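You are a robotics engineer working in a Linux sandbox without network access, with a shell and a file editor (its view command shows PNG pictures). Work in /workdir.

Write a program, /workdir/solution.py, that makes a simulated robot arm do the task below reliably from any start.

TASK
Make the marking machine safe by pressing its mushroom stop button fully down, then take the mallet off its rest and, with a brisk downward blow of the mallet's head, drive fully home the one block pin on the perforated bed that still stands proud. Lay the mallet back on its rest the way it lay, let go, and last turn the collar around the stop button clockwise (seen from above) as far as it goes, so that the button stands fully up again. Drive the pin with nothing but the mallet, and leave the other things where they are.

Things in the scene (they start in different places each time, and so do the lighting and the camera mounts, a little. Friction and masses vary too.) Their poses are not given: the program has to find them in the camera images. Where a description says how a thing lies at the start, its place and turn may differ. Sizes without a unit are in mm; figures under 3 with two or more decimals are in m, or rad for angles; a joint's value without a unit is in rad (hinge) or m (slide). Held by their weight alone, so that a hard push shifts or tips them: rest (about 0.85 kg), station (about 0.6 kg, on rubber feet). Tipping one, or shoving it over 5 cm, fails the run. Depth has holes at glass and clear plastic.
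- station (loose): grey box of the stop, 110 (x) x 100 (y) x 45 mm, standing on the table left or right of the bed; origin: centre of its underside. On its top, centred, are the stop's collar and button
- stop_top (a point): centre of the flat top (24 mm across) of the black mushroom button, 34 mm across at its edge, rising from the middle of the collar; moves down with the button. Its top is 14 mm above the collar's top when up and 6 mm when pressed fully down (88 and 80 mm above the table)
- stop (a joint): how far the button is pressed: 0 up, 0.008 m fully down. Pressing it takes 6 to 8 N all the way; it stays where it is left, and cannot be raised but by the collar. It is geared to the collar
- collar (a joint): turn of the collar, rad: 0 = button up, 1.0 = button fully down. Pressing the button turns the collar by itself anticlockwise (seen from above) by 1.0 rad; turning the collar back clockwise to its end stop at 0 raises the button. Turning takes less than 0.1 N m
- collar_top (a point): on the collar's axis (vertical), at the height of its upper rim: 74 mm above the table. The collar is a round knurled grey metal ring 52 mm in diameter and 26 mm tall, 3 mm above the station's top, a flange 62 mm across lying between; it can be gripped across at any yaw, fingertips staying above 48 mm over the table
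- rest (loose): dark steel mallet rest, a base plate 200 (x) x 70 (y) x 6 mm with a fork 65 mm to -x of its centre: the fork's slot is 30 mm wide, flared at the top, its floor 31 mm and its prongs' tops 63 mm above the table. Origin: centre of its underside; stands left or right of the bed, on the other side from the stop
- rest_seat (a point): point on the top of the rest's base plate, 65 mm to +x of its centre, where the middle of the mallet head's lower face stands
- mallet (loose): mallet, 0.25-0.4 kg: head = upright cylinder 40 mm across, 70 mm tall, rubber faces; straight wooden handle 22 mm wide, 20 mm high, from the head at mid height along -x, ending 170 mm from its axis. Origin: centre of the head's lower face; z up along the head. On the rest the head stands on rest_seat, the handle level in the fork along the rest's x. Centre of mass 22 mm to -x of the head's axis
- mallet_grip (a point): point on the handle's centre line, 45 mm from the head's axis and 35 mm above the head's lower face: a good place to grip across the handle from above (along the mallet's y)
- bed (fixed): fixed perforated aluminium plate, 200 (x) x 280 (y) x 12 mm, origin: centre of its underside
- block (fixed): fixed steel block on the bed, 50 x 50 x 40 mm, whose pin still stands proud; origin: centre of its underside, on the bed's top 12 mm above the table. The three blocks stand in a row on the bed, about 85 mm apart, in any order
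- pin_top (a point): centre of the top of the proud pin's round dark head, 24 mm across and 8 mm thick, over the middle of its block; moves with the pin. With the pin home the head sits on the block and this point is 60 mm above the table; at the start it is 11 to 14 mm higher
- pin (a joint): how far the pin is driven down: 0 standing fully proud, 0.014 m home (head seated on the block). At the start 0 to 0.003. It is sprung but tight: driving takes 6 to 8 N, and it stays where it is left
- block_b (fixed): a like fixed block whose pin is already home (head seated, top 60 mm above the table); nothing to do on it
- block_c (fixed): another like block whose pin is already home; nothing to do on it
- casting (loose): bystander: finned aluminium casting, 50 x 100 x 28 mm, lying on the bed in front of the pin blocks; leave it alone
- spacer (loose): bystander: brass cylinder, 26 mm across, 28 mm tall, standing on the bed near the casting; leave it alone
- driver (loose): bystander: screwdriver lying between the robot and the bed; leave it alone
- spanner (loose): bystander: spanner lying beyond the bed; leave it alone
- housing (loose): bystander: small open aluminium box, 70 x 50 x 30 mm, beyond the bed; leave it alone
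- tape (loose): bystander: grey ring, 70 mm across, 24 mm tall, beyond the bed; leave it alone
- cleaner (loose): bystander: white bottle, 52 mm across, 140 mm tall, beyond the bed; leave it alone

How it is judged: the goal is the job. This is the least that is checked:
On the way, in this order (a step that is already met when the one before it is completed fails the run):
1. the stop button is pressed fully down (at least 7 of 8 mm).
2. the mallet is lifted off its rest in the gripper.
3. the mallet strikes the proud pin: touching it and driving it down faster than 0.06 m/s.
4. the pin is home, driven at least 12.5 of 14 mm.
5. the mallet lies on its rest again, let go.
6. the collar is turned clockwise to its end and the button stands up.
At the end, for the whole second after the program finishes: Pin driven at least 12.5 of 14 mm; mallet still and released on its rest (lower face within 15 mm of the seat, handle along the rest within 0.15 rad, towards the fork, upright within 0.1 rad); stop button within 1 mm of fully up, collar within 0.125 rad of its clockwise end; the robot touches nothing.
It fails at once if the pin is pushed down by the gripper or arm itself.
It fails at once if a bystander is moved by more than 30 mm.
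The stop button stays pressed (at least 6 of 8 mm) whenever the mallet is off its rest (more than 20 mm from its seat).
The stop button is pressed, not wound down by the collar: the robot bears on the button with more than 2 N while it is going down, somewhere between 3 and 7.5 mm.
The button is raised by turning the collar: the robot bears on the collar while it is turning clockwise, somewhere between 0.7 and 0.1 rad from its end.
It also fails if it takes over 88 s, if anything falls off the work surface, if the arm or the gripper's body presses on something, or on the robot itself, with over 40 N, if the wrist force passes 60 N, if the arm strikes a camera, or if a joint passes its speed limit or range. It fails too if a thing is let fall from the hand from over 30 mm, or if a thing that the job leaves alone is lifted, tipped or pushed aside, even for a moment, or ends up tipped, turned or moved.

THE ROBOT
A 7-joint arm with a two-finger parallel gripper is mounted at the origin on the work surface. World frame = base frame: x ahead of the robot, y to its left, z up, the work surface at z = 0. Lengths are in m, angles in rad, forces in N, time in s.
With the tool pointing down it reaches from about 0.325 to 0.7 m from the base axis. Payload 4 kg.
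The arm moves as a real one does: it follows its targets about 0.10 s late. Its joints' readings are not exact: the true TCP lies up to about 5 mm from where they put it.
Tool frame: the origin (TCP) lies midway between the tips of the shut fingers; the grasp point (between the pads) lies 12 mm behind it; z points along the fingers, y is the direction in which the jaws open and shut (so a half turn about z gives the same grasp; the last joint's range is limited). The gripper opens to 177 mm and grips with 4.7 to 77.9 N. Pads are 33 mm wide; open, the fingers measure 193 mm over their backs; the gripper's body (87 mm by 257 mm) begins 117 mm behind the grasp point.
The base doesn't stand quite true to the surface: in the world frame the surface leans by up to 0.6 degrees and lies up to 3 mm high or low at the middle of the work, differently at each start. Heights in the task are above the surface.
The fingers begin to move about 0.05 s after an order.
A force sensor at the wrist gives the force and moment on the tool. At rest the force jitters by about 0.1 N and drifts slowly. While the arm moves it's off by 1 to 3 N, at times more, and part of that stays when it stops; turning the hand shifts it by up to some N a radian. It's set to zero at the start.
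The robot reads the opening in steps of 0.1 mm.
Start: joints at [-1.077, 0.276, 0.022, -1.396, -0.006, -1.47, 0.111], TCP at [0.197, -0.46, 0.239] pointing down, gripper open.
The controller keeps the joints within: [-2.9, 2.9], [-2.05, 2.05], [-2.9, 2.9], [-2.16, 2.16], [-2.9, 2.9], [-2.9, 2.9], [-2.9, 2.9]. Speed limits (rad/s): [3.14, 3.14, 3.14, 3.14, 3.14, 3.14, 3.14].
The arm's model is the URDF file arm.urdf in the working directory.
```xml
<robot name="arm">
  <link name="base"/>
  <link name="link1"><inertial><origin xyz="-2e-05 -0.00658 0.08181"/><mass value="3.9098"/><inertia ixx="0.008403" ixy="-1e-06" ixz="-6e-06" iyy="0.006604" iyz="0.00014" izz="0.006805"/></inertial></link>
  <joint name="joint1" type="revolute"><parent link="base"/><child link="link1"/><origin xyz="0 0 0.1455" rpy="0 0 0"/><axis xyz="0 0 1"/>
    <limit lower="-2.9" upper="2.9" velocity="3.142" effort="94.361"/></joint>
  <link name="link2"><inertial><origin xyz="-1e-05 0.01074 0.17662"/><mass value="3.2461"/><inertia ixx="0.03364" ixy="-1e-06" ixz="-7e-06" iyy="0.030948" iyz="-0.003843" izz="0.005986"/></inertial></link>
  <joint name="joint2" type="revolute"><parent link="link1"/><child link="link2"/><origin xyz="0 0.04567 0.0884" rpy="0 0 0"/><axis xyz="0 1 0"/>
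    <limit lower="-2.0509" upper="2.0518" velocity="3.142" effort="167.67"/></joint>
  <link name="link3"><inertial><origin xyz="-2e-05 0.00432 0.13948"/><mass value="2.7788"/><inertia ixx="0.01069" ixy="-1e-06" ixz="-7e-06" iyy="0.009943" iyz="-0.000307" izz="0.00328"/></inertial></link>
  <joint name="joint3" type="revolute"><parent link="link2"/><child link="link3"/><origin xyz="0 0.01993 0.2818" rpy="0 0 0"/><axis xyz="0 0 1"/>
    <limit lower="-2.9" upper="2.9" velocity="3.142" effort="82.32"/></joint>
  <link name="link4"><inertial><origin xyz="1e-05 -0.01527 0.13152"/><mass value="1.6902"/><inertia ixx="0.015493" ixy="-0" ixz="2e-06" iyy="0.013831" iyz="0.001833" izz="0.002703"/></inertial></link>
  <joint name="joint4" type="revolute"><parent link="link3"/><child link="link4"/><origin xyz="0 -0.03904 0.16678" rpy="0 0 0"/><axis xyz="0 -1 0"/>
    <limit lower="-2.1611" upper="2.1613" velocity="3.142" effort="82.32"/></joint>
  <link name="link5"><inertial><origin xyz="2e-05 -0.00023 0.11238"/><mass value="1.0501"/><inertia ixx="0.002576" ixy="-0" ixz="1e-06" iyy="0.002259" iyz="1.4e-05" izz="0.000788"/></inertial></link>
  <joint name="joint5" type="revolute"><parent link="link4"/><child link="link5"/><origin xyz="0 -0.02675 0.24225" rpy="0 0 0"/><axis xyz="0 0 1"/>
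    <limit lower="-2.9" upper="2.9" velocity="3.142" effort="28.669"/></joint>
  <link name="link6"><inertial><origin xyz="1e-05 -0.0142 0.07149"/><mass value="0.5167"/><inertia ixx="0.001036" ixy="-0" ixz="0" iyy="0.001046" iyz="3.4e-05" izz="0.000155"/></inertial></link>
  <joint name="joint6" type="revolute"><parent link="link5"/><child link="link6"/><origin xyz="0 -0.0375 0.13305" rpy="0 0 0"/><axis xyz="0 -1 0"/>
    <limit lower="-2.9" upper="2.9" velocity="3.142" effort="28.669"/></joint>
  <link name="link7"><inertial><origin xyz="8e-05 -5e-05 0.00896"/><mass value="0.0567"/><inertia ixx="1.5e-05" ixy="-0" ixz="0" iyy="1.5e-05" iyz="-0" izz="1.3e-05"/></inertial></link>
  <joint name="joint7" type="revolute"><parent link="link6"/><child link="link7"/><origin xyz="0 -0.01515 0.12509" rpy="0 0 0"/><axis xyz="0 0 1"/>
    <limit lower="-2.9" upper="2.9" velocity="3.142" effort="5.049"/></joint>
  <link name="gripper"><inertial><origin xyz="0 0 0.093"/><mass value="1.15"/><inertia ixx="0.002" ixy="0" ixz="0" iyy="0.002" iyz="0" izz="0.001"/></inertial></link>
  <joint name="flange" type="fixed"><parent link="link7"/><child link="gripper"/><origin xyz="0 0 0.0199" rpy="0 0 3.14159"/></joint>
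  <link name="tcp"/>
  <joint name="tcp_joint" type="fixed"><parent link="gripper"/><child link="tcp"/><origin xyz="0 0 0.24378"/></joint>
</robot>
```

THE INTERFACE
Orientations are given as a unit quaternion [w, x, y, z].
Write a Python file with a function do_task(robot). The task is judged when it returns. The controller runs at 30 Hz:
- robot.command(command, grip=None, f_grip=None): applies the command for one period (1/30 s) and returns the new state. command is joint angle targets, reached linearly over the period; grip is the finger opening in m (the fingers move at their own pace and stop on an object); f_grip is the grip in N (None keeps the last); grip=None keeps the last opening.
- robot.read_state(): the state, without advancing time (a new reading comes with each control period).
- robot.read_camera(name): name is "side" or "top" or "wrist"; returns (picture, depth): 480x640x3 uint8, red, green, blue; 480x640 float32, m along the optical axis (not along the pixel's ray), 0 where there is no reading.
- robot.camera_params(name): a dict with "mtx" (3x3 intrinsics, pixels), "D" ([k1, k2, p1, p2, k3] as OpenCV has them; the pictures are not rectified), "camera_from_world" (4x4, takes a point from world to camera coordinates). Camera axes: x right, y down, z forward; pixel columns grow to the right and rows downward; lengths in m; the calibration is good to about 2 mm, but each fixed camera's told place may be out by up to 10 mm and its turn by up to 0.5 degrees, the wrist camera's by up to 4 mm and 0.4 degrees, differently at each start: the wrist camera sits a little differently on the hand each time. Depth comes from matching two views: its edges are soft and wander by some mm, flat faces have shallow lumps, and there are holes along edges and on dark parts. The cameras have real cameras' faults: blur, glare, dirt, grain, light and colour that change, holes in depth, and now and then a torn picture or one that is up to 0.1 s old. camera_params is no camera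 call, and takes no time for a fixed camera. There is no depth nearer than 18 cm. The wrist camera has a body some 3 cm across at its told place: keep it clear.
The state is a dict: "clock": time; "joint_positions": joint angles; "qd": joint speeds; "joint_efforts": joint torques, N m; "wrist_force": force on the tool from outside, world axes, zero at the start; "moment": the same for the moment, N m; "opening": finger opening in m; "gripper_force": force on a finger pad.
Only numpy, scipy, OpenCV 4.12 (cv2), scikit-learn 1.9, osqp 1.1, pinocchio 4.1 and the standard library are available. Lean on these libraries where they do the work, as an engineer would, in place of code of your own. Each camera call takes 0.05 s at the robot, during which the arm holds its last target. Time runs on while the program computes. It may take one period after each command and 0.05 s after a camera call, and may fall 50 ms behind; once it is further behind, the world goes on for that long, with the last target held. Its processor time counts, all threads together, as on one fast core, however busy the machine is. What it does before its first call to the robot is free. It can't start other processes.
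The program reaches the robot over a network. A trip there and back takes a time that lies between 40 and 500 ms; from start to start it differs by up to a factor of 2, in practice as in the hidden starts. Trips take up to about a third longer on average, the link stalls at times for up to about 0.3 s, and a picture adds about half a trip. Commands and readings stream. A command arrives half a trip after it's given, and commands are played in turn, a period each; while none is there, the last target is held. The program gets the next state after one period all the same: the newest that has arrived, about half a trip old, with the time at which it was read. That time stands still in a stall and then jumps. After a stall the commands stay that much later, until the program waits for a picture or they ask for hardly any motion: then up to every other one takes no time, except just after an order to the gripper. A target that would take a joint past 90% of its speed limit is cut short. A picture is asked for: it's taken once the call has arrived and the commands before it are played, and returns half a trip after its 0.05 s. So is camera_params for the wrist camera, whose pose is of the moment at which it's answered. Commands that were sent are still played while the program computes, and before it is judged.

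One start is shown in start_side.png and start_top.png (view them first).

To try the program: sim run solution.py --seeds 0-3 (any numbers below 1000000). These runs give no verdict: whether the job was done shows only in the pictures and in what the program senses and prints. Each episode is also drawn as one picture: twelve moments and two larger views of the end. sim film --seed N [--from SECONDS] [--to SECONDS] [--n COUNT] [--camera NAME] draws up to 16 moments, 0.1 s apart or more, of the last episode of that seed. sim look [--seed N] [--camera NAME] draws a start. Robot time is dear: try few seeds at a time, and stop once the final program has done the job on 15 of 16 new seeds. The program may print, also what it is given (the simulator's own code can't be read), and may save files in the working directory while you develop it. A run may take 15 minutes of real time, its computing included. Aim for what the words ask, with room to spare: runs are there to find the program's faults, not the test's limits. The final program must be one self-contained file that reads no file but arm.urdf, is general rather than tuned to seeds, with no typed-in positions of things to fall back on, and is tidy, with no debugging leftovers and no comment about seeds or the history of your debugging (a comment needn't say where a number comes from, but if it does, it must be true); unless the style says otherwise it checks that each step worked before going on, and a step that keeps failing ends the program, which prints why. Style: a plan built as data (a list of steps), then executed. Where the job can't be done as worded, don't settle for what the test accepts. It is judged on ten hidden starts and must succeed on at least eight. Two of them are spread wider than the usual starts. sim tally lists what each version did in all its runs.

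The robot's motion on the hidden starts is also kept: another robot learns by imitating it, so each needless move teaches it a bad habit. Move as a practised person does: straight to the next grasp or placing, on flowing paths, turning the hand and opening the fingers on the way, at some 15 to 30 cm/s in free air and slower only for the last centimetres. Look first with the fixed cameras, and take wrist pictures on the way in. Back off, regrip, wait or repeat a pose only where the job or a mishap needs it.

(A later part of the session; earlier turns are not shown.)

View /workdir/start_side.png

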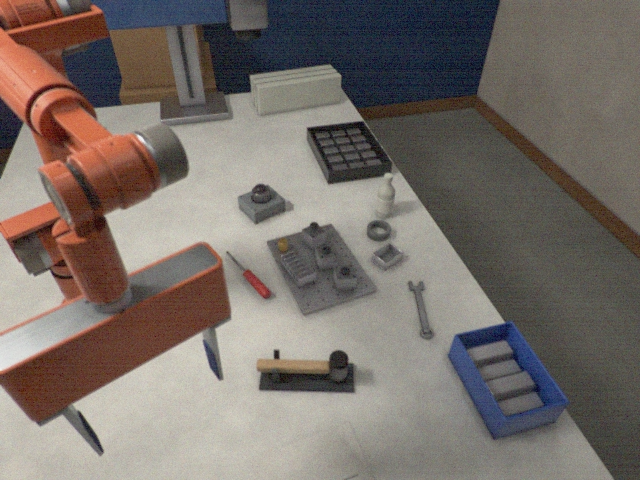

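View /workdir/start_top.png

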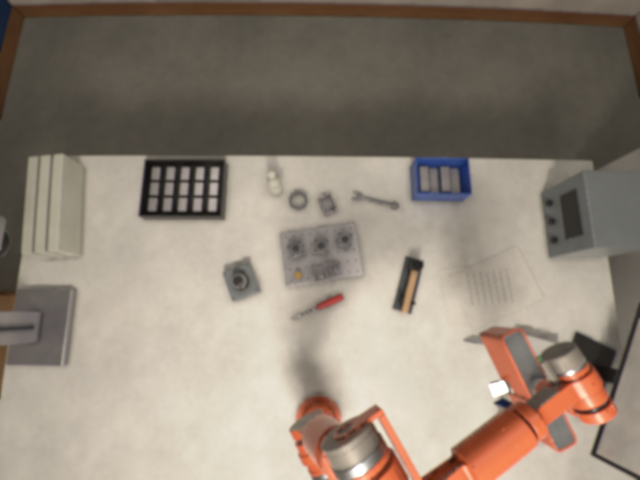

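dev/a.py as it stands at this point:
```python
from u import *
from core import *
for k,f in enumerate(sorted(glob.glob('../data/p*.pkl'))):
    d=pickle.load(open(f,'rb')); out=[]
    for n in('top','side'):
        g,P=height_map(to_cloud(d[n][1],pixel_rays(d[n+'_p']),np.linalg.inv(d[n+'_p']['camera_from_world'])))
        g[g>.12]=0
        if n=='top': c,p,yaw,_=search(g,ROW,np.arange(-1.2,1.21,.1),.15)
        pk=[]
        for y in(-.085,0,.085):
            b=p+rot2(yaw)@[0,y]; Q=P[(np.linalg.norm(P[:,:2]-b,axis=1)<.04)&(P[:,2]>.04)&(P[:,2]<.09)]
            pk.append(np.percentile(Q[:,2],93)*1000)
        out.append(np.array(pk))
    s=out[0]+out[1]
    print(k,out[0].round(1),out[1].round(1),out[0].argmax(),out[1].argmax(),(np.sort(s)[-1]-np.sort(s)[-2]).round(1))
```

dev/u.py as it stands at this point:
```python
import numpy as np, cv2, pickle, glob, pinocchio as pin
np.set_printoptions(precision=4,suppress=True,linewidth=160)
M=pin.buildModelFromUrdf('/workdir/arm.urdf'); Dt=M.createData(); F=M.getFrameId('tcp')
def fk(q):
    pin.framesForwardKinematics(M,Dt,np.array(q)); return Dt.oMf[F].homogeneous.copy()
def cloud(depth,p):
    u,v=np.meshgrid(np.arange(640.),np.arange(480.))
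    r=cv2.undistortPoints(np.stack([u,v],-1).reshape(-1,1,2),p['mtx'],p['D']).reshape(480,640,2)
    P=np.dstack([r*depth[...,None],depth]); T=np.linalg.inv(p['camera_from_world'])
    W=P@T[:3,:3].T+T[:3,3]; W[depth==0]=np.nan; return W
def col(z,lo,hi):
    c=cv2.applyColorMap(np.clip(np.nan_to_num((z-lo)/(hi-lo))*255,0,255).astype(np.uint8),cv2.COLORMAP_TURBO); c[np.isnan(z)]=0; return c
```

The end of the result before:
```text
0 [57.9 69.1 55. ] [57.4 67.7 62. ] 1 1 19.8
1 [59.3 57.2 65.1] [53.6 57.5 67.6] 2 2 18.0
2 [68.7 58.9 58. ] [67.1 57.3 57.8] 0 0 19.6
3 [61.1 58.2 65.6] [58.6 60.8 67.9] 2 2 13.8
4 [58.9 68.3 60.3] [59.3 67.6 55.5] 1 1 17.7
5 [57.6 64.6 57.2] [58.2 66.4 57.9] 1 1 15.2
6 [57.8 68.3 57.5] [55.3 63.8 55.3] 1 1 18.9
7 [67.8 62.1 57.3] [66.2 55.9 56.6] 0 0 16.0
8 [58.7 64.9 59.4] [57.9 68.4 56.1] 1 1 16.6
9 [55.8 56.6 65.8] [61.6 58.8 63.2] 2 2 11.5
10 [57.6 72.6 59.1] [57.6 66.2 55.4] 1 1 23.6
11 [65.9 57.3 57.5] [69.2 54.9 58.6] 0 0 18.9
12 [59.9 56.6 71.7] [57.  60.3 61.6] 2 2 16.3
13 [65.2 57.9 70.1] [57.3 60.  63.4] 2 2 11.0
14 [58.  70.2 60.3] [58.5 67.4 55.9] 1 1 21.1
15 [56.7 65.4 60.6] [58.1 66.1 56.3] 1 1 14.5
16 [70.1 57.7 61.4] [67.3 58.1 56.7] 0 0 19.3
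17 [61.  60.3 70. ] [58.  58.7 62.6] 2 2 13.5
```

```bash
cd /workdir; cat > solution.py <<'E'
"""Press the stop, drive the proud pin with the mallet, lay the mallet back, release the stop.

The fixed cameras give the rough layout. Each thing is then measured with the wrist camera on
the way in, and each contact is confirmed with the wrist's force sensor. The job is the list PLAN
at the end of the file. Units: m, rad, N, s. A pose is [x, y, z, yaw] with the tool pointing down.
"""
import os
from collections import Counter
from typing import Callable, NamedTuple, Optional

import cv2
import numpy as np
import pinocchio as pin
from scipy import ndimage, optimize, special

# Sizes of the things; heights are above the table.
STATION_TOP, COLLAR_TOP, BUTTON_UP, BUTTON_DOWN = 0.045, 0.074, 0.088, 0.080
COLLAR_RADIUS, COLLAR_TURN = 0.026, 1.0
HEAD_FACE, HANDLE_MID, HANDLE_TOP, HEAD_TOP, FORK_TOP = 0.006, 0.041, 0.051, 0.076, 0.063
HEAD_RADIUS, HANDLE_WIDTH, HANDLE_LENGTH, GRIP_TO_HEAD = 0.020, 0.022, 0.170, 0.045
BLOCK_TOP, BLOCK_WIDTH, BLOCK_PITCH = 0.052, 0.050, 0.085
PIN_HEAD, PIN_TRAVEL = 0.008, 0.014
PAD_WIDTH, TIP_TO_GRASP = 0.033, 0.012

# Motion.
DT = 1 / 30
CRUISE, APPROACH, TOUCH, CREEP, BLOW = 0.28, 0.18, 0.03, 0.008, 0.35
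ACCELERATION = 0.7
YAW_ARM = 0.2           # a turn of 1 rad counts as this much path
TRAVEL_HEIGHT = 0.15
BASE_KEEP_OUT = 0.33
OPENING = 0.078         # clears both the handle and the collar
OVERDRIVE = 0.005       # the blow aims this far past the pin's seat; the arm's give takes it up
HARD_STOP = 13.0        # well above the 6 to 8 N that the button and the pin take on their way


class StepFailed(Exception):
    """A step's check did not hold."""


def require(condition, reason):
    if not condition:
        raise StepFailed(reason)


def rotation(angle):
    c, s = np.cos(angle), np.sin(angle)
    return np.array([[c, -s], [s, c]])


def heading(angle):
    return np.array([np.cos(angle), np.sin(angle)])


def nearest_on_segment(points, a, b):
    along = (points - a) @ (b - a) / max((b - a) @ (b - a), 1e-9)
    return a + np.clip(along, 0, 1)[..., None] * (b - a)


# ------------------------------------------------------------------------------------ motion

class Via(NamedTuple):
    """A point of a path, the speed on the way to it, and how widely the corner there is cut."""
    xy: np.ndarray
    z: float
    yaw: float
    speed: float = CRUISE
    blend: float = 0.0
    grip: Optional[float] = None    # finger opening ordered on passing the point


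def trajectory(start, start_speed, vias, end_speed, acceleration):
    """One (pose, finger order) per period along the vias, with rounded corners and ramped speed."""
    scale = np.array([1, 1, 1, YAW_ARM])
    corners, kept = [start * scale], []
    for via in vias:
        corner = np.r_[via.xy, via.z, via.yaw] * scale
        if np.linalg.norm(corner - corners[-1]) > 1e-4:
            corners.append(corner)
            kept.append(via)
    if not kept:
        return []
    legs = np.diff(corners, axis=0)
    lengths = np.linalg.norm(legs, axis=1)
    blends = [0.0] + [via.blend for via in kept[:-1]] + [0.0]
    shares = [min(1, 0.99 * length / max(a + b, 1e-9)) / length
              for length, a, b in zip(lengths, blends, blends[1:])]

    u = np.linspace(0, 1, 41)[1:, None]
    points, limits, marks = [corners[0]], [kept[0].speed], []
    for i, via in enumerate(kept):
        corner = corners[i + 1]
        enter = corner - legs[i] * shares[i] * blends[i + 1]
        points.extend(points[-1] + u * (enter - points[-1]))
        limits.extend([via.speed] * len(u))
        marks.append(len(points) - 1)
        if blends[i + 1] > 0:
            leave = corner + legs[i + 1] * shares[i + 1] * blends[i + 1]
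            points.extend((1 - u) ** 2 * enter + 2 * u * (1 - u) * corner + u ** 2 * leave)
            limits.extend(np.linspace(via.speed, kept[i + 1].speed, len(u)))
    points, speed = np.array(points), np.array(limits)

    steps = np.diff(points, axis=0)
    ds = np.linalg.norm(steps, axis=1)
    bend = np.linalg.norm(np.diff(steps / ds[:, None], axis=0), axis=1) / (ds[1:] + ds[:-1]) * 2
    speed[1:-1] = np.minimum(speed[1:-1], np.sqrt(1.5 * acceleration / np.maximum(bend, 1e-6)))
    speed[0], speed[-1] = start_speed, end_speed
    for i in range(len(ds)):
        speed[i + 1] = min(speed[i + 1], np.sqrt(speed[i] ** 2 + 2 * acceleration * ds[i]))
    for i in reversed(range(len(ds))):
        speed[i] = min(speed[i], np.sqrt(speed[i + 1] ** 2 + 2 * acceleration * ds[i]))

    times = np.r_[0, np.cumsum(2 * ds / (speed[1:] + speed[:-1]))]
    ticks = np.linspace(0, times[-1], int(np.ceil(times[-1] / DT)) + 1)[1:]
    poses = np.array([np.interp(ticks, times, column) for column in points.T]).T / scale
    orders = {min(np.searchsorted(ticks, times[mark]), len(ticks) - 1): via.grip
              for mark, via in zip(marks, kept) if via.grip is not None}
    return [(pose, orders.get(i)) for i, pose in enumerate(poses)]


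class Arm:
    """Tool-down Cartesian control. `pose` is the last target; `tcp` is where the arm last was."""
    IK_JOINTS = [0, 1, 3, 4, 5, 6]      # the third joint is left alone, which keeps the elbow up

    def __init__(self, robot, model):
        self.robot, self.model, self.data = robot, model, model.createData()
        self.frame = model.getFrameId("tcp")
        self.take(robot.read_state())
        self.q = np.array(self.state["joint_positions"])
        self.pose = np.r_[self.tcp, self.tcp_yaw]
        self.speed = 0.0

    def forward(self, q):
        pin.framesForwardKinematics(self.model, self.data, np.asarray(q, float))
        return self.data.oMf[self.frame].homogeneous

    def inverse(self, pose):
        c, s = heading(pose[3])
        wanted = np.array([[c, s, 0], [s, -c, 0], [0, 0, -1]])
        q = self.q.copy()
        for _ in range(20):
            hand = self.forward(q)
            error = np.r_[pose[:3] - hand[:3, 3], pin.log3(wanted @ hand[:3, :3].T)]
            if np.abs(error).max() < 1e-5:
                break
            jac = pin.computeFrameJacobian(self.model, self.data, q, self.frame,
                                           pin.LOCAL_WORLD_ALIGNED)[:, self.IK_JOINTS]
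            q[self.IK_JOINTS] += np.linalg.solve(jac.T @ jac + 1e-6 * np.eye(6), jac.T @ error)
        within = np.all(np.abs(q) < self.model.upperPositionLimit - 0.02)
        require(within and np.abs(error).max() < 1e-3, f"{pose.round(3)} is out of reach")
        return q

    def take(self, state):
        self.state = state
        self.hand = self.forward(state["joint_positions"])
        self.tcp = self.hand[:3, 3]
        self.tcp_yaw = np.arctan2(self.hand[1, 0], self.hand[0, 0])
        self.lift, self.twist = state["wrist_force"][2], state["moment"][2]
        self.opening = state["opening"]

    def send(self, pose, grip=None, force=None):
        self.q, self.pose = self.inverse(pose), pose
        self.take(self.robot.command(self.q, grip, force))

    def fingers(self, opening, force=None):
        self.send(self.pose, opening, force)

    def follow(self, vias, until=lambda: False, end_speed=0.0, acceleration=ACCELERATION):
        """Runs along the vias. True if `until` cut the path short."""
        path = trajectory(self.pose, self.speed, vias, end_speed, acceleration)
        self.speed = 0.0
        for pose, grip in path:
            self.send(pose, grip)
            if until():
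                return True
        self.speed = end_speed
        return False

    def wait(self, seconds, until=lambda: False):
        """Holds the target. True if `until` ended the wait."""
        self.speed = 0.0
        for _ in range(round(seconds / DT)):
            if until():
                return True
            self.send(self.pose)
        return until()

    def feel(self, velocity, seconds, until):
        """Creeps on until `until` holds, but never while the readings are stalled."""
        self.speed = 0.0
        clocks = [self.state["clock"] - DT] * 2
        for _ in range(round(seconds / DT)):
            if until():
                return True
            clocks.append(self.state["clock"])
            self.send(self.pose + np.array(velocity) * DT * (clocks[-1] > clocks[-3]))
        return until()

    def straight_to(self, z, speed=APPROACH, **options):
        return Via(self.pose[:2], z, self.pose[3], speed, **options)


# -------------------------------------------------------------------------------- perception

class Part(NamedTuple):
    """An upright box, or without `half_y` a cylinder, seen from above in its thing's frame."""
    top: float
    half_x: float
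    half_y: Optional[float] = None
    centre: tuple = (0.0, 0.0)
    headroom: float = 0.025     # whatever is higher than this over the top merely hides it

    def distance(self, xy):
        """Signed distance to the outline, negative inside."""
        x, y = xy[..., 0] - self.centre[0], xy[..., 1] - self.centre[1]
        if self.half_y is None:
            return np.hypot(x, y) - self.half_x
        return np.maximum(np.abs(x) - self.half_x, np.abs(y) - self.half_y)


COLLAR = Part(COLLAR_TOP, COLLAR_RADIUS)
HEAD = Part(HEAD_TOP, HEAD_RADIUS)
HANDLE = Part(HANDLE_TOP, HANDLE_LENGTH / 2, HANDLE_WIDTH / 2, (-HANDLE_LENGTH / 2, 0), 0.004)
BLOCK = Part(BLOCK_TOP, BLOCK_WIDTH / 2, BLOCK_WIDTH / 2)
STATION = [Part(STATION_TOP, 0.055, 0.050), COLLAR, Part(BUTTON_UP, 0.015)]
MALLET = [Part(HEAD_FACE, 0.100, 0.035, (-0.065, 0)), HANDLE, HEAD]
ROW = [Part(0.012, 0.100, 0.140, (-0.040, 0))] + [
    BLOCK._replace(centre=(0, i * BLOCK_PITCH)) for i in (-1, 0, 1)]


def pixel_rays(params):
    """Each pixel's ray in the camera's frame, scaled to unit depth."""
    pixels = np.dstack(np.meshgrid(np.arange(640.0), np.arange(480.0))).reshape(-1, 1, 2)
    xy = cv2.undistortPoints(pixels, params["mtx"], params["D"]).reshape(-1, 2)
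    return np.c_[xy, np.ones(len(xy))].astype(np.float32)


class View:
    """A depth picture as points, and the place it was taken from."""

    def __init__(self, depth, rays, camera_pose):
        depth = depth.ravel()
        turn, self.eye = camera_pose[:3, :3].astype(np.float32), camera_pose[:3, 3]
        self.points = (rays * depth[:, None])[depth > 0] @ turn.T + self.eye.astype(np.float32)

    def near(self, xy, radius, low, high):
        points = self.points[(self.points[:, 2] > low) & (self.points[:, 2] < high)]
        return points[np.linalg.norm(points[:, :2] - xy, axis=1) < radius]

    def level(self, xy, radius, expected):
        """Height of the flat face that is the main thing near `xy` at about that height."""
        z = self.near(xy, radius, expected - 0.014, expected + 0.014)[:, 2]
        require(len(z) > 150, "the wrist camera does not see it where it should be")
        return float(np.median(z[np.abs(z - np.median(z)) < 0.004]))

    def knob_height(self, xy, base):
        """How high a small knob stands over `base`, or None if it gives no depth."""
        z = self.near(xy, 0.009, base + 0.003, base + 0.030)[:, 2]
        return float(np.median(z)) - base if len(z) >= 12 else None

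    def section(self, part, table, xy, radius):
        """Where the rays cross the level of the part's top, and which of them end on it."""
        level = table + part.top
        points = self.near(xy, radius + 0.05, -0.05, level + part.headroom)[::2]
        rays = points - self.eye
        crossing = self.eye[:2] + rays[:, :2] * ((level - self.eye[2]) / rays[:, 2:])
        return crossing, points[:, 2] > level - 0.004

    def locate(self, parts, table, xy, yaw, slack=0.028):
        """Fits the parts' outlines near a guess; returns xy and yaw. Holes in depth don't count."""
        def offset(part, crossing, pose):
            return part.distance((crossing - pose[:2]) @ rotation(pose[2]))

        def trimmed(sections, pose, margin):
            close = [offset(part, crossing, pose) < margin for part, crossing, _ in sections]
            return [(part, crossing[c], on[c]) for (part, crossing, on), c in zip(sections, close)]

        def misfit(pose, sections, softness):
            return np.concatenate([special.expit(-offset(part, crossing, pose) / softness) - on
                                   for part, crossing, on in sections])

        sections = [(part, *self.section(part, table, xy + rotation(yaw) @ part.centre,
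                                         part.half_x + slack)) for part in parts]
        sections = trimmed(sections, np.r_[xy, yaw], 1.5 * slack)
        shifts = np.arange(-slack, slack + 1e-6, 0.007)
        pose = max((np.r_[xy + (dx, dy), yaw] for dx in shifts for dy in shifts),
                   key=lambda p: sum((2 * on[::3] - 1) @ (offset(part, crossing[::3], p) < 0)
                                     for part, crossing, on in sections))
        for softness, margin in ((0.003, 0.016), (0.001, 0.008)):
            close = trimmed(sections, pose, margin)
            seen = sum(on.sum() for _, _, on in close)
            require(seen > 120, "too little of it shows in depth")
            pose = optimize.least_squares(misfit, pose, args=(close, softness), max_nfev=15,
                                          x_scale=(1e-3, 1e-3, 0.02), ftol=1e-4).x
        wrong = (np.abs(misfit(pose, close, softness)) > 0.8).sum()
        require(wrong < 0.2 * seen, "its outline does not match")
        return pose[:2], pose[2]


class HeightMap:
    """Heights over the table within the arm's reach, from the fixed cameras' views."""
    CELL = 0.005
    LOW, HIGH = np.array([0.12, -0.62]), np.array([0.88, 0.62])

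    def __init__(self, views):
        self.views = views
        shape = np.round((self.HIGH - self.LOW) / self.CELL).astype(int) + 1
        self.xy = self.LOW + (np.dstack(np.indices(shape)) + 0.5) * self.CELL
        self.grid = np.full(shape, -1, np.float32)
        for view in views:      # a later view only fills the holes in the earlier ones
            self.flatten(view)
            layer = np.full(shape, -1, np.float32)
            cells = ((view.points[:, :2] - self.LOW) / self.CELL).astype(int)
            np.maximum.at(layer, tuple(cells.T), view.points[:, 2])
            layer = np.where(layer < -0.5, ndimage.median_filter(layer, 3), layer)
            self.grid = np.where(self.grid < -0.5, layer, self.grid)
        self.grid = np.maximum(self.grid, 0)

    def flatten(self, view):
        """Crops the view to the map and makes its heights count from the table's own plane."""
        xy, z = view.points[:, :2], view.points[:, 2]
        points = view.points[np.all((xy > self.LOW) & (xy < self.HIGH), 1) & (z > -0.04) & (z < 0.2)]
        require(len(points) > 5000, "a fixed camera gives almost no depth")
        sample = points[::20]
        basis = np.c_[sample[:, :2], np.ones(len(sample))]
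        plane = np.array([0, 0, np.median(sample[:, 2])])
        for tolerance in (0.015, 0.008, 0.005, 0.005):
            flat = np.abs(basis @ plane - sample[:, 2]) < tolerance
            plane = np.linalg.lstsq(basis[flat], sample[flat, 2], rcond=None)[0]
        points[:, 2] -= points[:, :2] @ plane[:2] + plane[2]
        view.points = points

    def find(self, name, parts, radius, yaws):
        """The xy and yaw at which the parts' heights match the map best."""
        ticks = np.arange(-round(radius / self.CELL), round(radius / self.CELL) + 1) * self.CELL
        window = np.dstack(np.meshgrid(ticks, ticks, indexing="ij"))
        grid = np.minimum(self.grid, 0.1)
        matches = []
        for yaw in yaws:
            offsets = [(part.top, part.distance(window @ rotation(yaw))) for part in parts]
            heights = np.max([top * np.clip(0.5 - d / 0.01, 0, 1) for top, d in offsets], 0)
            mask = np.any([d < 0.025 for top, d in offsets if top > 0.02], 0).astype(np.float32)
            heights = (heights * mask).astype(np.float32)
            cost = cv2.filter2D(grid ** 2, -1, mask) - 2 * cv2.filter2D(grid, -1, heights)
            best = np.unravel_index(cost.argmin(), cost.shape)
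            matches.append((1 + cost[best] / (heights ** 2).sum(), yaw, best))
        mismatch, yaw, best = min(matches)
        require(mismatch < 0.4, f"the {name} is not to be seen")
        self.grid_found = mismatch
        return self.xy[best], yaw

    def peak(self, xy):
        """Height of the top of the block at `xy`, averaged over the views."""
        heights = [view.near(xy, 0.04, 0.04, 0.09)[:, 2] for view in self.views]
        return np.mean([np.percentile(z, 93) for z in heights if len(z) > 30] or [0.0])

    def tallest_between(self, a, b):
        close = np.linalg.norm(self.xy - nearest_on_segment(self.xy, a, b), axis=-1) < 0.07
        return float(np.sort(self.grid[close])[-10:].min()) if close.any() else 0.0


# --------------------------------------------------------------------------------- the steps

class Job:
    """The robot and what has been learnt about the scene so far."""

    def __init__(self, robot, model):
        self.robot, self.arm = robot, Arm(robot, model)
        self.rays = self.hand_eye = self.map = None
        self.table_fix = 0.0        # felt height minus the height that the wrist camera sees
        self.stop_xy = self.stop_table = self.stop_yaw = None
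        self.head_xy = self.mallet_table = self.mallet_yaw = self.pick_pose = None
        self.blocks = self.row_yaw = self.pin_xy = self.pin_table = None
        self.blows = 0
        self.pin_home = False

    def wrist_view(self):
        self.arm.wait(0.2)          # the arm lags, and a picture can be 0.1 s old
        depth = self.robot.read_camera("wrist")[1]
        self.arm.take(self.robot.read_state())
        return View(depth, self.rays, self.arm.hand @ self.hand_eye)

    def route(self, xy, z, yaw, leave_at=0.0, arrive_at=None, reach=0.0, hang=0.0, grip=None):
        """Vias of an arch to a pose: upright until the height `leave_at` and from `arrive_at` on.

        What the hand carries sticks out by `reach` ahead of the fingertips and `hang` below them.
        """
        here, here_z, here_yaw = self.arm.pose[:2], self.arm.pose[2], self.arm.pose[3]
        tallest = self.map.tallest_between(here + reach * heading(here_yaw), xy + reach * heading(yaw))
        height = max(TRAVEL_HEIGHT, tallest + hang + 0.035)
        vias = []
        if here_z < height - 0.02:
            vias.append(self.arm.straight_to(max(leave_at, here_z + 0.005), CRUISE, grip=grip))
            vias.append(Via(here, height, here_yaw, blend=0.12))
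        closest = nearest_on_segment(np.zeros(2), here, xy)
        if np.linalg.norm(closest) < min(BASE_KEEP_OUT, np.linalg.norm(here), np.linalg.norm(xy)):
            part = np.linalg.norm(closest - here) / np.linalg.norm(xy - here)
            vias.append(Via(closest * 1.1 * BASE_KEEP_OUT / np.linalg.norm(closest), max(height, z),
                            here_yaw + part * (yaw - here_yaw), blend=0.25))
        if arrive_at is not None or z < height - 0.02:
            vias.append(Via(xy, height, yaw, blend=0.12))
        return vias + [Via(xy, z if arrive_at is None else arrive_at, yaw)]

    def descent(self, xy, z, yaw):
        """Vias from a sighting pose to a point below it, curving in so as to arrive upright."""
        above = self.arm.pose[2] - 0.35 * (self.arm.pose[2] - z)
        return [Via(xy, above, yaw, APPROACH, blend=0.04), Via(xy, z, yaw, APPROACH)]


def calibrate_wrist_camera(job):
    """The open fingers are in the camera's view, and show how far aside it really sits."""
    params = job.robot.camera_params("wrist")
    job.arm.take(job.robot.read_state())
    job.rays = pixel_rays(params)
    hand_eye = np.linalg.inv(params["camera_from_world"] @ job.arm.hand)
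    view = View(job.robot.read_camera("wrist")[1], job.rays, hand_eye)
    pads = [view.near((0, side * job.arm.opening / 2), 0.025, -0.030, -0.008) for side in (-1, 1)]
    require(min(map(len, pads)) > 60, "the fingers do not show in depth")
    error = np.array([np.mean([np.percentile(pad[:, 0], 98) for pad in pads]) - PAD_WIDTH / 2,
                      np.mean([np.median(pad[:, 1]) for pad in pads])])
    require(np.abs(error).max() < 0.008, "the fingers are not seen where they should be")
    hand_eye[:2, 3] -= error
    job.hand_eye = hand_eye


def survey(job):
    views = []
    for name in ("top", "side"):
        params = job.robot.camera_params(name)
        views.append(View(job.robot.read_camera(name)[1], pixel_rays(params),
                          np.linalg.inv(params["camera_from_world"])))
    job.map = HeightMap(views)
    outward = np.arange(-1.44, 1.45, 0.12)
    job.stop_xy, _ = job.map.find("stop station", STATION, 0.11, np.arange(6) * np.pi / 12)
    job.head_xy, job.mallet_yaw = job.map.find("mallet", MALLET, 0.20, outward)
    row_xy, job.row_yaw = job.map.find("row of blocks", ROW, 0.15, outward)
    job.blocks = sorted((row_xy + rotation(job.row_yaw) @ block.centre for block in ROW[1:]),
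                        key=job.map.peak, reverse=True)
    sides = [(xy - row_xy)[1] for xy in (job.stop_xy, job.head_xy)]
    require(sides[0] * sides[1] < 0, "the stop and the mallet are not on either side of the bed")
    job.stop_yaw = job.mallet_yaw   # any yaw serves at the stop, and this one saves a turn later


def view_stop(job, **route_options):
    """Goes to where the fingers do not hide the collar, and measures it."""
    job.arm.follow(job.route(job.stop_xy - 0.028 * heading(job.stop_yaw), TRAVEL_HEIGHT + 0.01,
                             job.stop_yaw, **route_options))
    view = job.wrist_view()
    job.stop_table = view.level(job.stop_xy, 0.06, STATION_TOP) - STATION_TOP
    job.stop_xy, _ = view.locate([COLLAR], job.stop_table, job.stop_xy, 0.0)


def sight_stop(job):
    job.arm.fingers(0.0, 40.0)
    view_stop(job)


def press_stop(job):
    arm, unloaded = job.arm, job.arm.lift
    top, bottom = job.stop_table + BUTTON_UP, job.stop_table + BUTTON_DOWN

    def bottomed():
        return arm.lift - unloaded > HARD_STOP

    vias = job.descent(job.stop_xy, top + 0.005, job.stop_yaw)
    vias.append(Via(job.stop_xy, bottom - 0.003, job.stop_yaw, TOUCH))
    pressed = arm.follow(vias, bottomed) or arm.feel([0, 0, -CREEP, 0], 1.5, bottomed)
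    job.table_fix = arm.tcp[2] - bottom
    arm.follow([arm.straight_to(top + 0.008)], end_speed=0.12)
    require(pressed, "the button's lower stop was not felt")
    require(abs(job.table_fix) < 0.0065, "the fingers stopped at the wrong height for a pressed button")


def sight_mallet(job):
    xy = job.head_xy - (GRIP_TO_HEAD + 0.015) * heading(job.mallet_yaw)
    job.arm.follow(job.route(xy, TRAVEL_HEIGHT - 0.01, job.mallet_yaw, grip=OPENING))
    view = job.wrist_view()
    middle = job.head_xy + rotation(job.mallet_yaw) @ HANDLE.centre
    job.mallet_table = view.level(middle, 0.05, HANDLE_TOP) - HANDLE_TOP
    job.head_xy, job.mallet_yaw = view.locate([HEAD, HANDLE], job.mallet_table, job.head_xy,
                                              job.mallet_yaw)


def holds(arm, width):
    return abs(arm.opening - width) < 0.004 and arm.state["gripper_force"] > 3.0


def grip_mallet(job):
    arm, unloaded = job.arm, job.arm.lift
    xy = job.head_xy - GRIP_TO_HEAD * heading(job.mallet_yaw)
    z = job.mallet_table + job.table_fix + HANDLE_MID - TIP_TO_GRASP - 0.002
    blocked = arm.follow(job.descent(xy, z, job.mallet_yaw), lambda: arm.lift - unloaded > HARD_STOP)
    require(not blocked, "the fingers met something on the way down to the handle")
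    arm.fingers(0.0, 70.0)
    if not arm.wait(1.5, lambda: holds(arm, HANDLE_WIDTH)):
        arm.fingers(OPENING)
        arm.wait(0.3)
        raise StepFailed("the fingers did not shut on the handle")
    job.pick_pose = arm.pose


def sight_pin(job):
    """Carries the mallet to just short of the likeliest pin, where its head hides no block."""
    arm = job.arm
    yaw = np.clip(arm.pose[3], job.row_yaw - 0.35, job.row_yaw + 0.35)
    side = np.sign((job.head_xy - job.blocks[0]) @ heading(yaw + np.pi / 2))
    xy = job.blocks[0] + rotation(yaw) @ (-GRIP_TO_HEAD - 0.045, side * 0.035)
    arm.follow(job.route(xy, TRAVEL_HEIGHT + 0.01, yaw, job.pick_pose[2] + FORK_TOP - 0.018,
                         reach=GRIP_TO_HEAD, hang=0.025))
    view = job.wrist_view()
    require(holds(arm, HANDLE_WIDTH), "the mallet is no longer in the hand")
    for guess in job.blocks:
        job.pin_table = view.level(guess, 0.04, BLOCK_TOP) - BLOCK_TOP
        job.pin_xy, _ = view.locate([BLOCK], job.pin_table, guess, job.row_yaw)
        height = view.knob_height(job.pin_xy, job.pin_table + BLOCK_TOP)
        if job.blows:
            job.pin_home = height is not None and height < PIN_HEAD + 0.0007
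            return
        if height is None or height > PIN_HEAD + PIN_TRAVEL / 3:
            job.blocks = [job.pin_xy]
            return
    raise StepFailed("none of the three pins stands proud")


def strike_pin(job):
    """One blow and its rebound are played blind, so the link's delay cannot add to the force."""
    if job.pin_home:
        return
    arm, unloaded, yaw = job.arm, job.arm.lift, job.arm.pose[3]
    xy = job.pin_xy - GRIP_TO_HEAD * heading(yaw)
    seat = job.pick_pose[2] + (job.pin_table + BLOCK_TOP + PIN_HEAD) - (job.mallet_table + HEAD_FACE)
    aim = seat - OVERDRIVE - 0.002 * job.blows
    felt = []

    def record():
        felt.append((arm.tcp[2], arm.lift - unloaded))

    def rebounded():
        record()
        return arm.tcp[2] > min(felt)[0] + 0.002

    job.blows += 1
    arm.follow([Via(xy, arm.pose[2] + 0.01, yaw, APPROACH, blend=0.03), Via(xy, seat + 0.05, yaw)],
               end_speed=0.2)
    arm.follow([arm.straight_to(aim, BLOW)], record, acceleration=4.0)
    arm.wait(0.17, record)
    arm.follow([arm.straight_to(seat + 0.035)], record, end_speed=0.12)
    if not rebounded():
        arm.wait(1.0, rebounded)
    lowest = min(felt)[0]
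    force = max(lift for z, lift in felt if z < lowest + 0.001)
    require(holds(arm, HANDLE_WIDTH), "the mallet is no longer in the hand")
    require(force > HARD_STOP and lowest < seat + 0.003, "the pin was not felt to seat")


def lay_mallet(job):
    """Goes back to the very pose of the pick, and lets go once the rest bears the mallet."""
    arm, carrying = job.arm, job.arm.lift
    xy, z, yaw = job.pick_pose[:2], job.pick_pose[2], job.pick_pose[3]
    hanging = []

    def borne():
        if arm.tcp[2] > z + 0.010:
            hanging.append(arm.lift)
        unloaded = np.median(hanging[-12:]) if hanging else carrying
        return arm.tcp[2] < z + 0.05 and arm.lift - unloaded > (3.0 if arm.tcp[2] < z + 0.006 else 9.0)

    vias = job.route(xy, z, yaw, arrive_at=z + FORK_TOP - 0.008, reach=GRIP_TO_HEAD, hang=0.025)
    vias += [Via(xy, z + 0.006, yaw, 0.12), Via(xy, z - 0.001, yaw, TOUCH)]
    down = arm.follow(vias, borne) or arm.feel([0, 0, -CREEP / 2, 0], 1.5, borne)
    if not down or arm.tcp[2] > z + 0.008:
        arm.follow([arm.straight_to(z + FORK_TOP)])
        raise StepFailed("the mallet did not settle on its rest")
    arm.fingers(OPENING)
    require(arm.wait(1.5, lambda: arm.opening > HANDLE_WIDTH + 0.002), "the fingers did not open")


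def grip_collar(job):
    arm = job.arm
    bearing = np.arctan2(job.stop_xy[1], job.stop_xy[0])
    yaw = max(job.stop_yaw, bearing - 1.2)      # leaves the last joint room for the turn
    table = job.stop_table + job.table_fix
    z = table + COLLAR_TOP - 0.018
    vias = job.route(job.stop_xy, z, yaw, job.pick_pose[2] + 0.055, table + BUTTON_UP + 0.005)
    unloaded = arm.lift
    blocked = arm.follow(vias + [Via(job.stop_xy, z, yaw, APPROACH)],
                         lambda: arm.tcp[2] < table + BUTTON_UP and arm.lift - unloaded > HARD_STOP)
    if not blocked:
        arm.fingers(0.0, 9.0)
    if blocked or not arm.wait(1.5, lambda: holds(arm, 2 * COLLAR_RADIUS)):
        arm.fingers(OPENING)
        arm.wait(0.2)
        view_stop(job, leave_at=table + BUTTON_UP + 0.005)
        raise StepFailed("the fingers did not shut on the collar")


def turn_collar(job):
    """Turns clockwise, which is towards lesser yaw, until the end stop is felt."""
    arm, start, unloaded = job.arm, job.arm.tcp_yaw, job.arm.twist

    def at_end():
        return arm.twist - unloaded > 0.15

    xy, z = arm.pose[:2], arm.pose[2]
    vias = [Via(xy, z, start - COLLAR_TURN + 0.05, 1.2 * YAW_ARM),
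            Via(xy, z, start - COLLAR_TURN - 0.02, 0.3 * YAW_ARM)]
    arm.follow(vias, at_end) or arm.feel([0, 0, 0, -0.12], 1.2, at_end)
    arm.fingers(OPENING)
    require(arm.wait(1.5, lambda: arm.opening > 2 * COLLAR_RADIUS + 0.003), "the fingers did not open")


def check_button(job):
    """Draws the hand up and clear; from there the wrist camera sees the button."""
    job.arm.follow([job.arm.straight_to(TRAVEL_HEIGHT, CRUISE)])
    view = job.wrist_view()
    table = view.level(job.stop_xy, 0.06, job.stop_table + STATION_TOP) - STATION_TOP
    height = view.knob_height(job.stop_xy, table + COLLAR_TOP)
    require(height is None or height > BUTTON_UP - COLLAR_TOP - 0.0015, "the button is not fully up")


# ---------------------------------------------------------------------------------- the plan

class Step(NamedTuple):
    name: str
    run: Callable[[Job], None]      # raises StepFailed if its check does not hold
    go_back: int = 0                # how many steps back the plan is taken up after a failure
    tries: int = 3


PLAN = [
    Step("calibrate the wrist camera", calibrate_wrist_camera),
    Step("survey the bench", survey),
    Step("sight the stop", sight_stop),
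    Step("press the stop", press_stop, go_back=1),
    Step("sight the mallet", sight_mallet),
    Step("grip the mallet", grip_mallet, go_back=1),
    Step("sight the proud pin", sight_pin),
    Step("strike the pin", strike_pin, go_back=1),
    Step("lay the mallet on its rest", lay_mallet),
    Step("grip the collar", grip_collar),
    Step("turn the collar", turn_collar, go_back=1),
    Step("check that the button is up", check_button, go_back=2),
]


def execute(plan, job):
    failures, index = Counter(), 0
    while index < len(plan):
        step = plan[index]
        try:
            step.run(job)
            index += 1
        except StepFailed as reason:
            failures[step] += 1
            if failures[step] >= step.tries:
                print(f"Stopped: could not {step.name} in {step.tries} tries: {reason}.")
                return
            print(f"Trying again to {step.name}: {reason}.")
            index -= step.go_back
    print("Done: the pin is home, the mallet is on its rest and the button is up.")


def do_task(robot):
    cv2.setNumThreads(1)
    model = pin.buildModelFromUrdf("arm.urdf")
    execute(PLAN, Job(robot, model))
E
cat > dev/off.py <<'E'
import sys; sys.path.insert(0,'/workdir')
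from u import *
import solution as S, time
cv2.setNumThreads(1)
class R:
    def __init__(s,d): s.d=d
    def read_state(s): return s.d['s']
    def read_camera(s,n): return s.d[n]
    def camera_params(s,n): return s.d[n+'_p']
of=S.HeightMap.find
def f(self,*a):
    r=of(self,*a); print('%.2f'%self.grid_found,end=' '); return r
S.HeightMap.find=f
for k,fn in enumerate(sorted(glob.glob('../data/p*.pkl'))):
    d=pickle.load(open(fn,'rb')); j=S.Job(R(d),M); t=time.process_time()
    S.calibrate_wrist_camera(j); S.survey(j)
    print(k,j.hand_eye[:2,3]*1000,j.stop_xy,j.head_xy,'%.2f %.2f'%(j.mallet_yaw,j.row_yaw),j.blocks[0],'%.3f %.3f'%(j.map.tallest_between(j.head_xy,j.blocks[0]),j.map.tallest_between(j.arm.pose[:2],j.stop_xy)),'%.2f'%(time.process_time()-t))
for fn in sorted(glob.glob('../data/e*.pkl')):
    d=pickle.load(open(fn,'rb')); St,Ma,B=d['notes']['coarse']
    pw,st=d['par']['wrist']; H=np.linalg.inv(pw['camera_from_world']@fk(st['joint_positions'])); rays=S.pixel_rays(pw)
    V=[S.View(p[2][1],rays,fk(p[3]['joint_positions'])@H) for p in d['pics'][3:]]
    for rep in range(2):
        o=np.array([.018,-.018])*rep
        t=time.process_time()
        tb=V[0].level(St[1]+o,.06,.045)-.045; xy,_=V[0].locate([S.COLLAR],tb,St[1]+o,0); print('stop',tb,St[1],xy,V[0].knob_height(xy,tb+.074),'%.3f'%(time.process_time()-t));t=time.process_time()
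        tb=V[2].level(Ma[1]+o+S.rotation(Ma[2])@S.HANDLE.centre,.05,.051)-.051; print('mal',tb,Ma[1:3],V[2].locate([S.HEAD,S.HANDLE],tb,Ma[1]+o,Ma[2]),'%.3f'%(time.process_time()-t))
        for y in(-.085,0,.085):
            t=time.process_time();g=B[1]+o+S.rotation(B[2])@[0,y]; tb=V[1].level(g,.04,.052)-.052; xy,yw=V[1].locate([S.BLOCK],tb,g,B[2]); print('  blk %.4f'%tb,g,xy,'%.2f %.4f'%(yw,V[1].knob_height(xy,tb+.052)),'%.3f'%(time.process_time()-t))
E
cd dev; OMP_NUM_THREADS=1 python3 off.py
```

```text
0.08 0.21 0.14 0 [76.8013 21.3456] [ 0.6125 -0.3725] [0.4525 0.3575] 0.12 0.12 [ 0.6425 -0.0825] 0.076 0.089 0.36
0.08 0.33 0.10 1 [76.2179 24.9774] [ 0.6075 -0.3325] [0.4825 0.3475] 0.24 0.24 [0.6623 0.1101] 0.075 0.090 0.34
0.07 0.17 0.12 2 [74.6167 22.1049] [0.4525 0.2825] [ 0.6025 -0.2375] -0.36 0.48 [ 0.6968 -0.0479] 0.076 0.088 0.33
0.08 0.25 0.11 3 [74.1829 22.2934] [ 0.3325 -0.2525] [0.6475 0.2675] -0.12 -0.48 [0.6318 0.0429] 0.077 0.086 0.32
0.07 0.22 0.11 4 [71.5056 21.1583] [ 0.4775 -0.2525] [0.5275 0.3375] 0.24 0.00 [0.6675 0.0475] 0.080 0.089 0.32
0.09 0.18 0.11 5 [77.2373 21.2974] [ 0.5075 -0.3975] [0.6325 0.1925] -0.24 -0.24 [ 0.6925 -0.1175] 0.079 0.090 0.32
0.08 0.23 0.12 6 [74.9165 20.8888] [ 0.4875 -0.3225] [0.5875 0.2925] -0.24 0.24 [ 0.5025 -0.0125] 0.074 0.090 0.33
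0.09 0.21 0.11 7 [74.9298 23.2283] [ 0.5225 -0.4225] [0.4675 0.3125] 0.00 0.12 [ 0.5727 -0.1569] 0.077 0.090 0.33
0.11 0.19 0.15 8 [75.5035 23.1417] [ 0.3475 -0.3425] [0.5225 0.1925] 0.12 -0.48 [ 0.5725 -0.0875] 0.076 0.088 0.33
0.09 0.22 0.14 9 [74.1288 20.6726] [0.5625 0.3825] [ 0.5475 -0.2625] 0.36 -0.36 [0.5824 0.1221] 0.075 0.086 0.32
0.10 0.14 0.13 10 [76.8135 24.907 ] [0.4825 0.3575] [ 0.6025 -0.2175] 0.12 -0.36 [0.5475 0.0075] 0.076 0.088 0.32
0.10 0.16 0.12 11 [77.7232 20.575 ] [ 0.3875 -0.4075] [0.5075 0.2125] -0.24 -0.24 [ 0.5023 -0.2001] 0.073 0.088 0.32
0.07 0.20 0.16 12 [73.3358 22.7771] [0.4725 0.2525] [ 0.5175 -0.2325] 0.00 0.12 [0.5873 0.0719] 0.078 0.091 0.33
0.08 0.27 0.16 13 [74.412  20.1756] [ 0.5225 -0.3775] [0.4075 0.4025] -0.24 0.00 [0.6425 0.0425] 0.077 0.090 0.33
0.13 0.20 0.11 14 [74.2142 25.8186] [ 0.3525 -0.2825] [0.4625 0.2675] 0.24 -0.36 [ 0.5725 -0.0225] 0.077 0.093 0.33
0.08 0.16 0.11 15 [75.6994 21.5727] [0.5075 0.3475] [ 0.5425 -0.2275] -0.36 0.12 [0.6625 0.0175] 0.073 0.088 0.33
0.09 0.24 0.15 16 [72.0019 22.635 ] [0.4725 0.3325] [ 0.5725 -0.2775] -0.12 0.00 [ 0.5975 -0.0625] 0.078 0.086 0.33
0.08 0.14 0.11 17 [76.5711 22.9328] [0.4925 0.3575] [ 0.5675 -0.2625] 0.12 -0.36 [0.5624 0.0921] 0.078 0.090 0.33
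stop -0.0065941941738128645 [ 0.3875 -0.4075] [ 0.3908 -0.4086] 0.013978823184967043 0.022
mal -0.008242906093597409 (array([0.5075, 0.2125]), np.float64(-0.29999999999999916)) (array([0.5147, 0.2097]), np.float64(-0.25763644557492726)) 0.032
  blk -0.0067 [ 0.5056 -0.1958] [ 0.5025 -0.1999] -0.50 0.0214 0.017
  blk -0.0073 [ 0.5225 -0.1125] [ 0.533 -0.117] -0.12 0.0082 0.017
  blk -0.0078 [ 0.5394 -0.0292] [ 0.5418 -0.0296] -0.28 0.0080 0.017
stop -0.006586058139801024 [ 0.3875 -0.4075] [ 0.3908 -0.4087] 0.013969137430191042 0.020
mal -0.008291722297668454 (array([0.5075, 0.2125]), np.float64(-0.29999999999999916)) (array([0.5146, 0.2096]), np.float64(-0.2586195961342725)) 0.033
  blk -0.0067 [ 0.5236 -0.2138] [ 0.5024 -0.2   ] -0.50 0.0214 0.019
  blk -0.0073 [ 0.5405 -0.1305] [ 0.5331 -0.117 ] -0.12 0.0082 0.018
  blk -0.0077 [ 0.5574 -0.0472] [ 0.5418 -0.0297] -0.28 0.0079 0.019
stop 0.00024894058704376387 [ 0.3475 -0.3425] [ 0.3458 -0.3321] 0.01401448166370392 0.019
mal -0.0008775750398635832 (array([0.5275, 0.1975]), np.float64(0.1000000000000012)) (array([0.5203, 0.1973]), np.float64(0.08543755930939176)) 0.033
  blk -0.0014 [ 0.5444 -0.1658] [ 0.5382 -0.1596] -0.49 0.0078 0.019
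  blk -0.0020 [ 0.5775 -0.0875] [ 0.5664 -0.0777] -0.43 0.0219 0.018
  blk -0.0026 [ 0.6106 -0.0092] [ 0.6086 -0.0052] -0.40 0.0080 0.018
stop 0.00014896869659423995 [ 0.3475 -0.3425] [ 0.3458 -0.3322] 0.014111070990562441 0.018
mal -0.0009686211347579923 (array([0.5275, 0.1975]), np.float64(0.1000000000000012)) (array([0.5203, 0.1972]), np.float64(0.08546909681636777)) 0.033
  blk -0.0014 [ 0.5624 -0.1838] [ 0.5382 -0.1596] -0.50 0.0078 0.019
  blk -0.0021 [ 0.5955 -0.1055] [ 0.5663 -0.0779] -0.43 0.0221 0.018
  blk -0.0026 [ 0.6286 -0.0272] [ 0.6085 -0.0051] -0.40 0.0080 0.018
stop -0.0009430480003356917 [ 0.6125 -0.3725] [ 0.6054 -0.3697] 0.014139129877090456 0.021
mal 0.0038884570598602328 (array([0.4525, 0.3625]), np.float64(0.1000000000000012)) (array([0.4424, 0.3562]), np.float64(0.13193247549376022)) 0.033
  blk -0.0007 [ 0.651  -0.1671] [ 0.643  -0.1708] -0.09 0.0082 0.019
  blk 0.0006 [ 0.6425 -0.0825] [ 0.6268 -0.0791] 0.27 0.0208 0.019
  blk 0.0019 [0.634  0.0021] [0.6225 0.0046] -0.18 0.0083 0.020
stop -0.0011634063720703108 [ 0.6125 -0.3725] [ 0.6053 -0.3698] 0.014359637260437014 0.021
mal 0.003849714040756229 (array([0.4525, 0.3625]), np.float64(0.1000000000000012)) (array([0.4423, 0.3562]), np.float64(0.13190107731331632)) 0.034
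  blk -0.0007 [ 0.669  -0.1851] [ 0.643  -0.1707] -0.09 0.0083 0.018
  blk 0.0004 [ 0.6605 -0.1005] [ 0.6269 -0.0791] 0.27 0.0211 0.018
  blk 0.0017 [ 0.652  -0.0159] [0.6224 0.0046] -0.18 0.0085 0.019
stop -0.0023549032211303694 [ 0.6075 -0.3325] [ 0.6112 -0.3423] 0.013857423424720766 0.019
mal -0.00039985871315002114 (array([0.4875, 0.3575]), np.float64(0.3000000000000014)) (array([0.4854, 0.3436]), np.float64(0.3323690913161843)) 0.032
  blk -0.0040 [ 0.6994 -0.0558] [ 0.7008 -0.0614] 0.25 0.0078 0.018
  blk -0.0037 [0.6825 0.0275] [0.6896 0.0147] 0.19 0.0079 0.019
  blk -0.0034 [0.6656 0.1108] [0.6669 0.0992] 0.15 0.0194 0.018
stop -0.002469671964645384 [ 0.6075 -0.3325] [ 0.6111 -0.3422] 0.013958781123161318 0.018
mal -0.0005027214288711515 (array([0.4875, 0.3575]), np.float64(0.3000000000000014)) (array([0.4854, 0.3435]), np.float64(0.33133891418195605)) 0.032
  blk -0.0040 [ 0.7174 -0.0738] [ 0.7008 -0.0613] 0.25 0.0077 0.018
  blk -0.0037 [0.7005 0.0095] [0.6896 0.0147] 0.20 0.0080 0.020
  blk -0.0034 [0.6836 0.0928] [0.6669 0.0992] 0.15 0.0194 0.019
```

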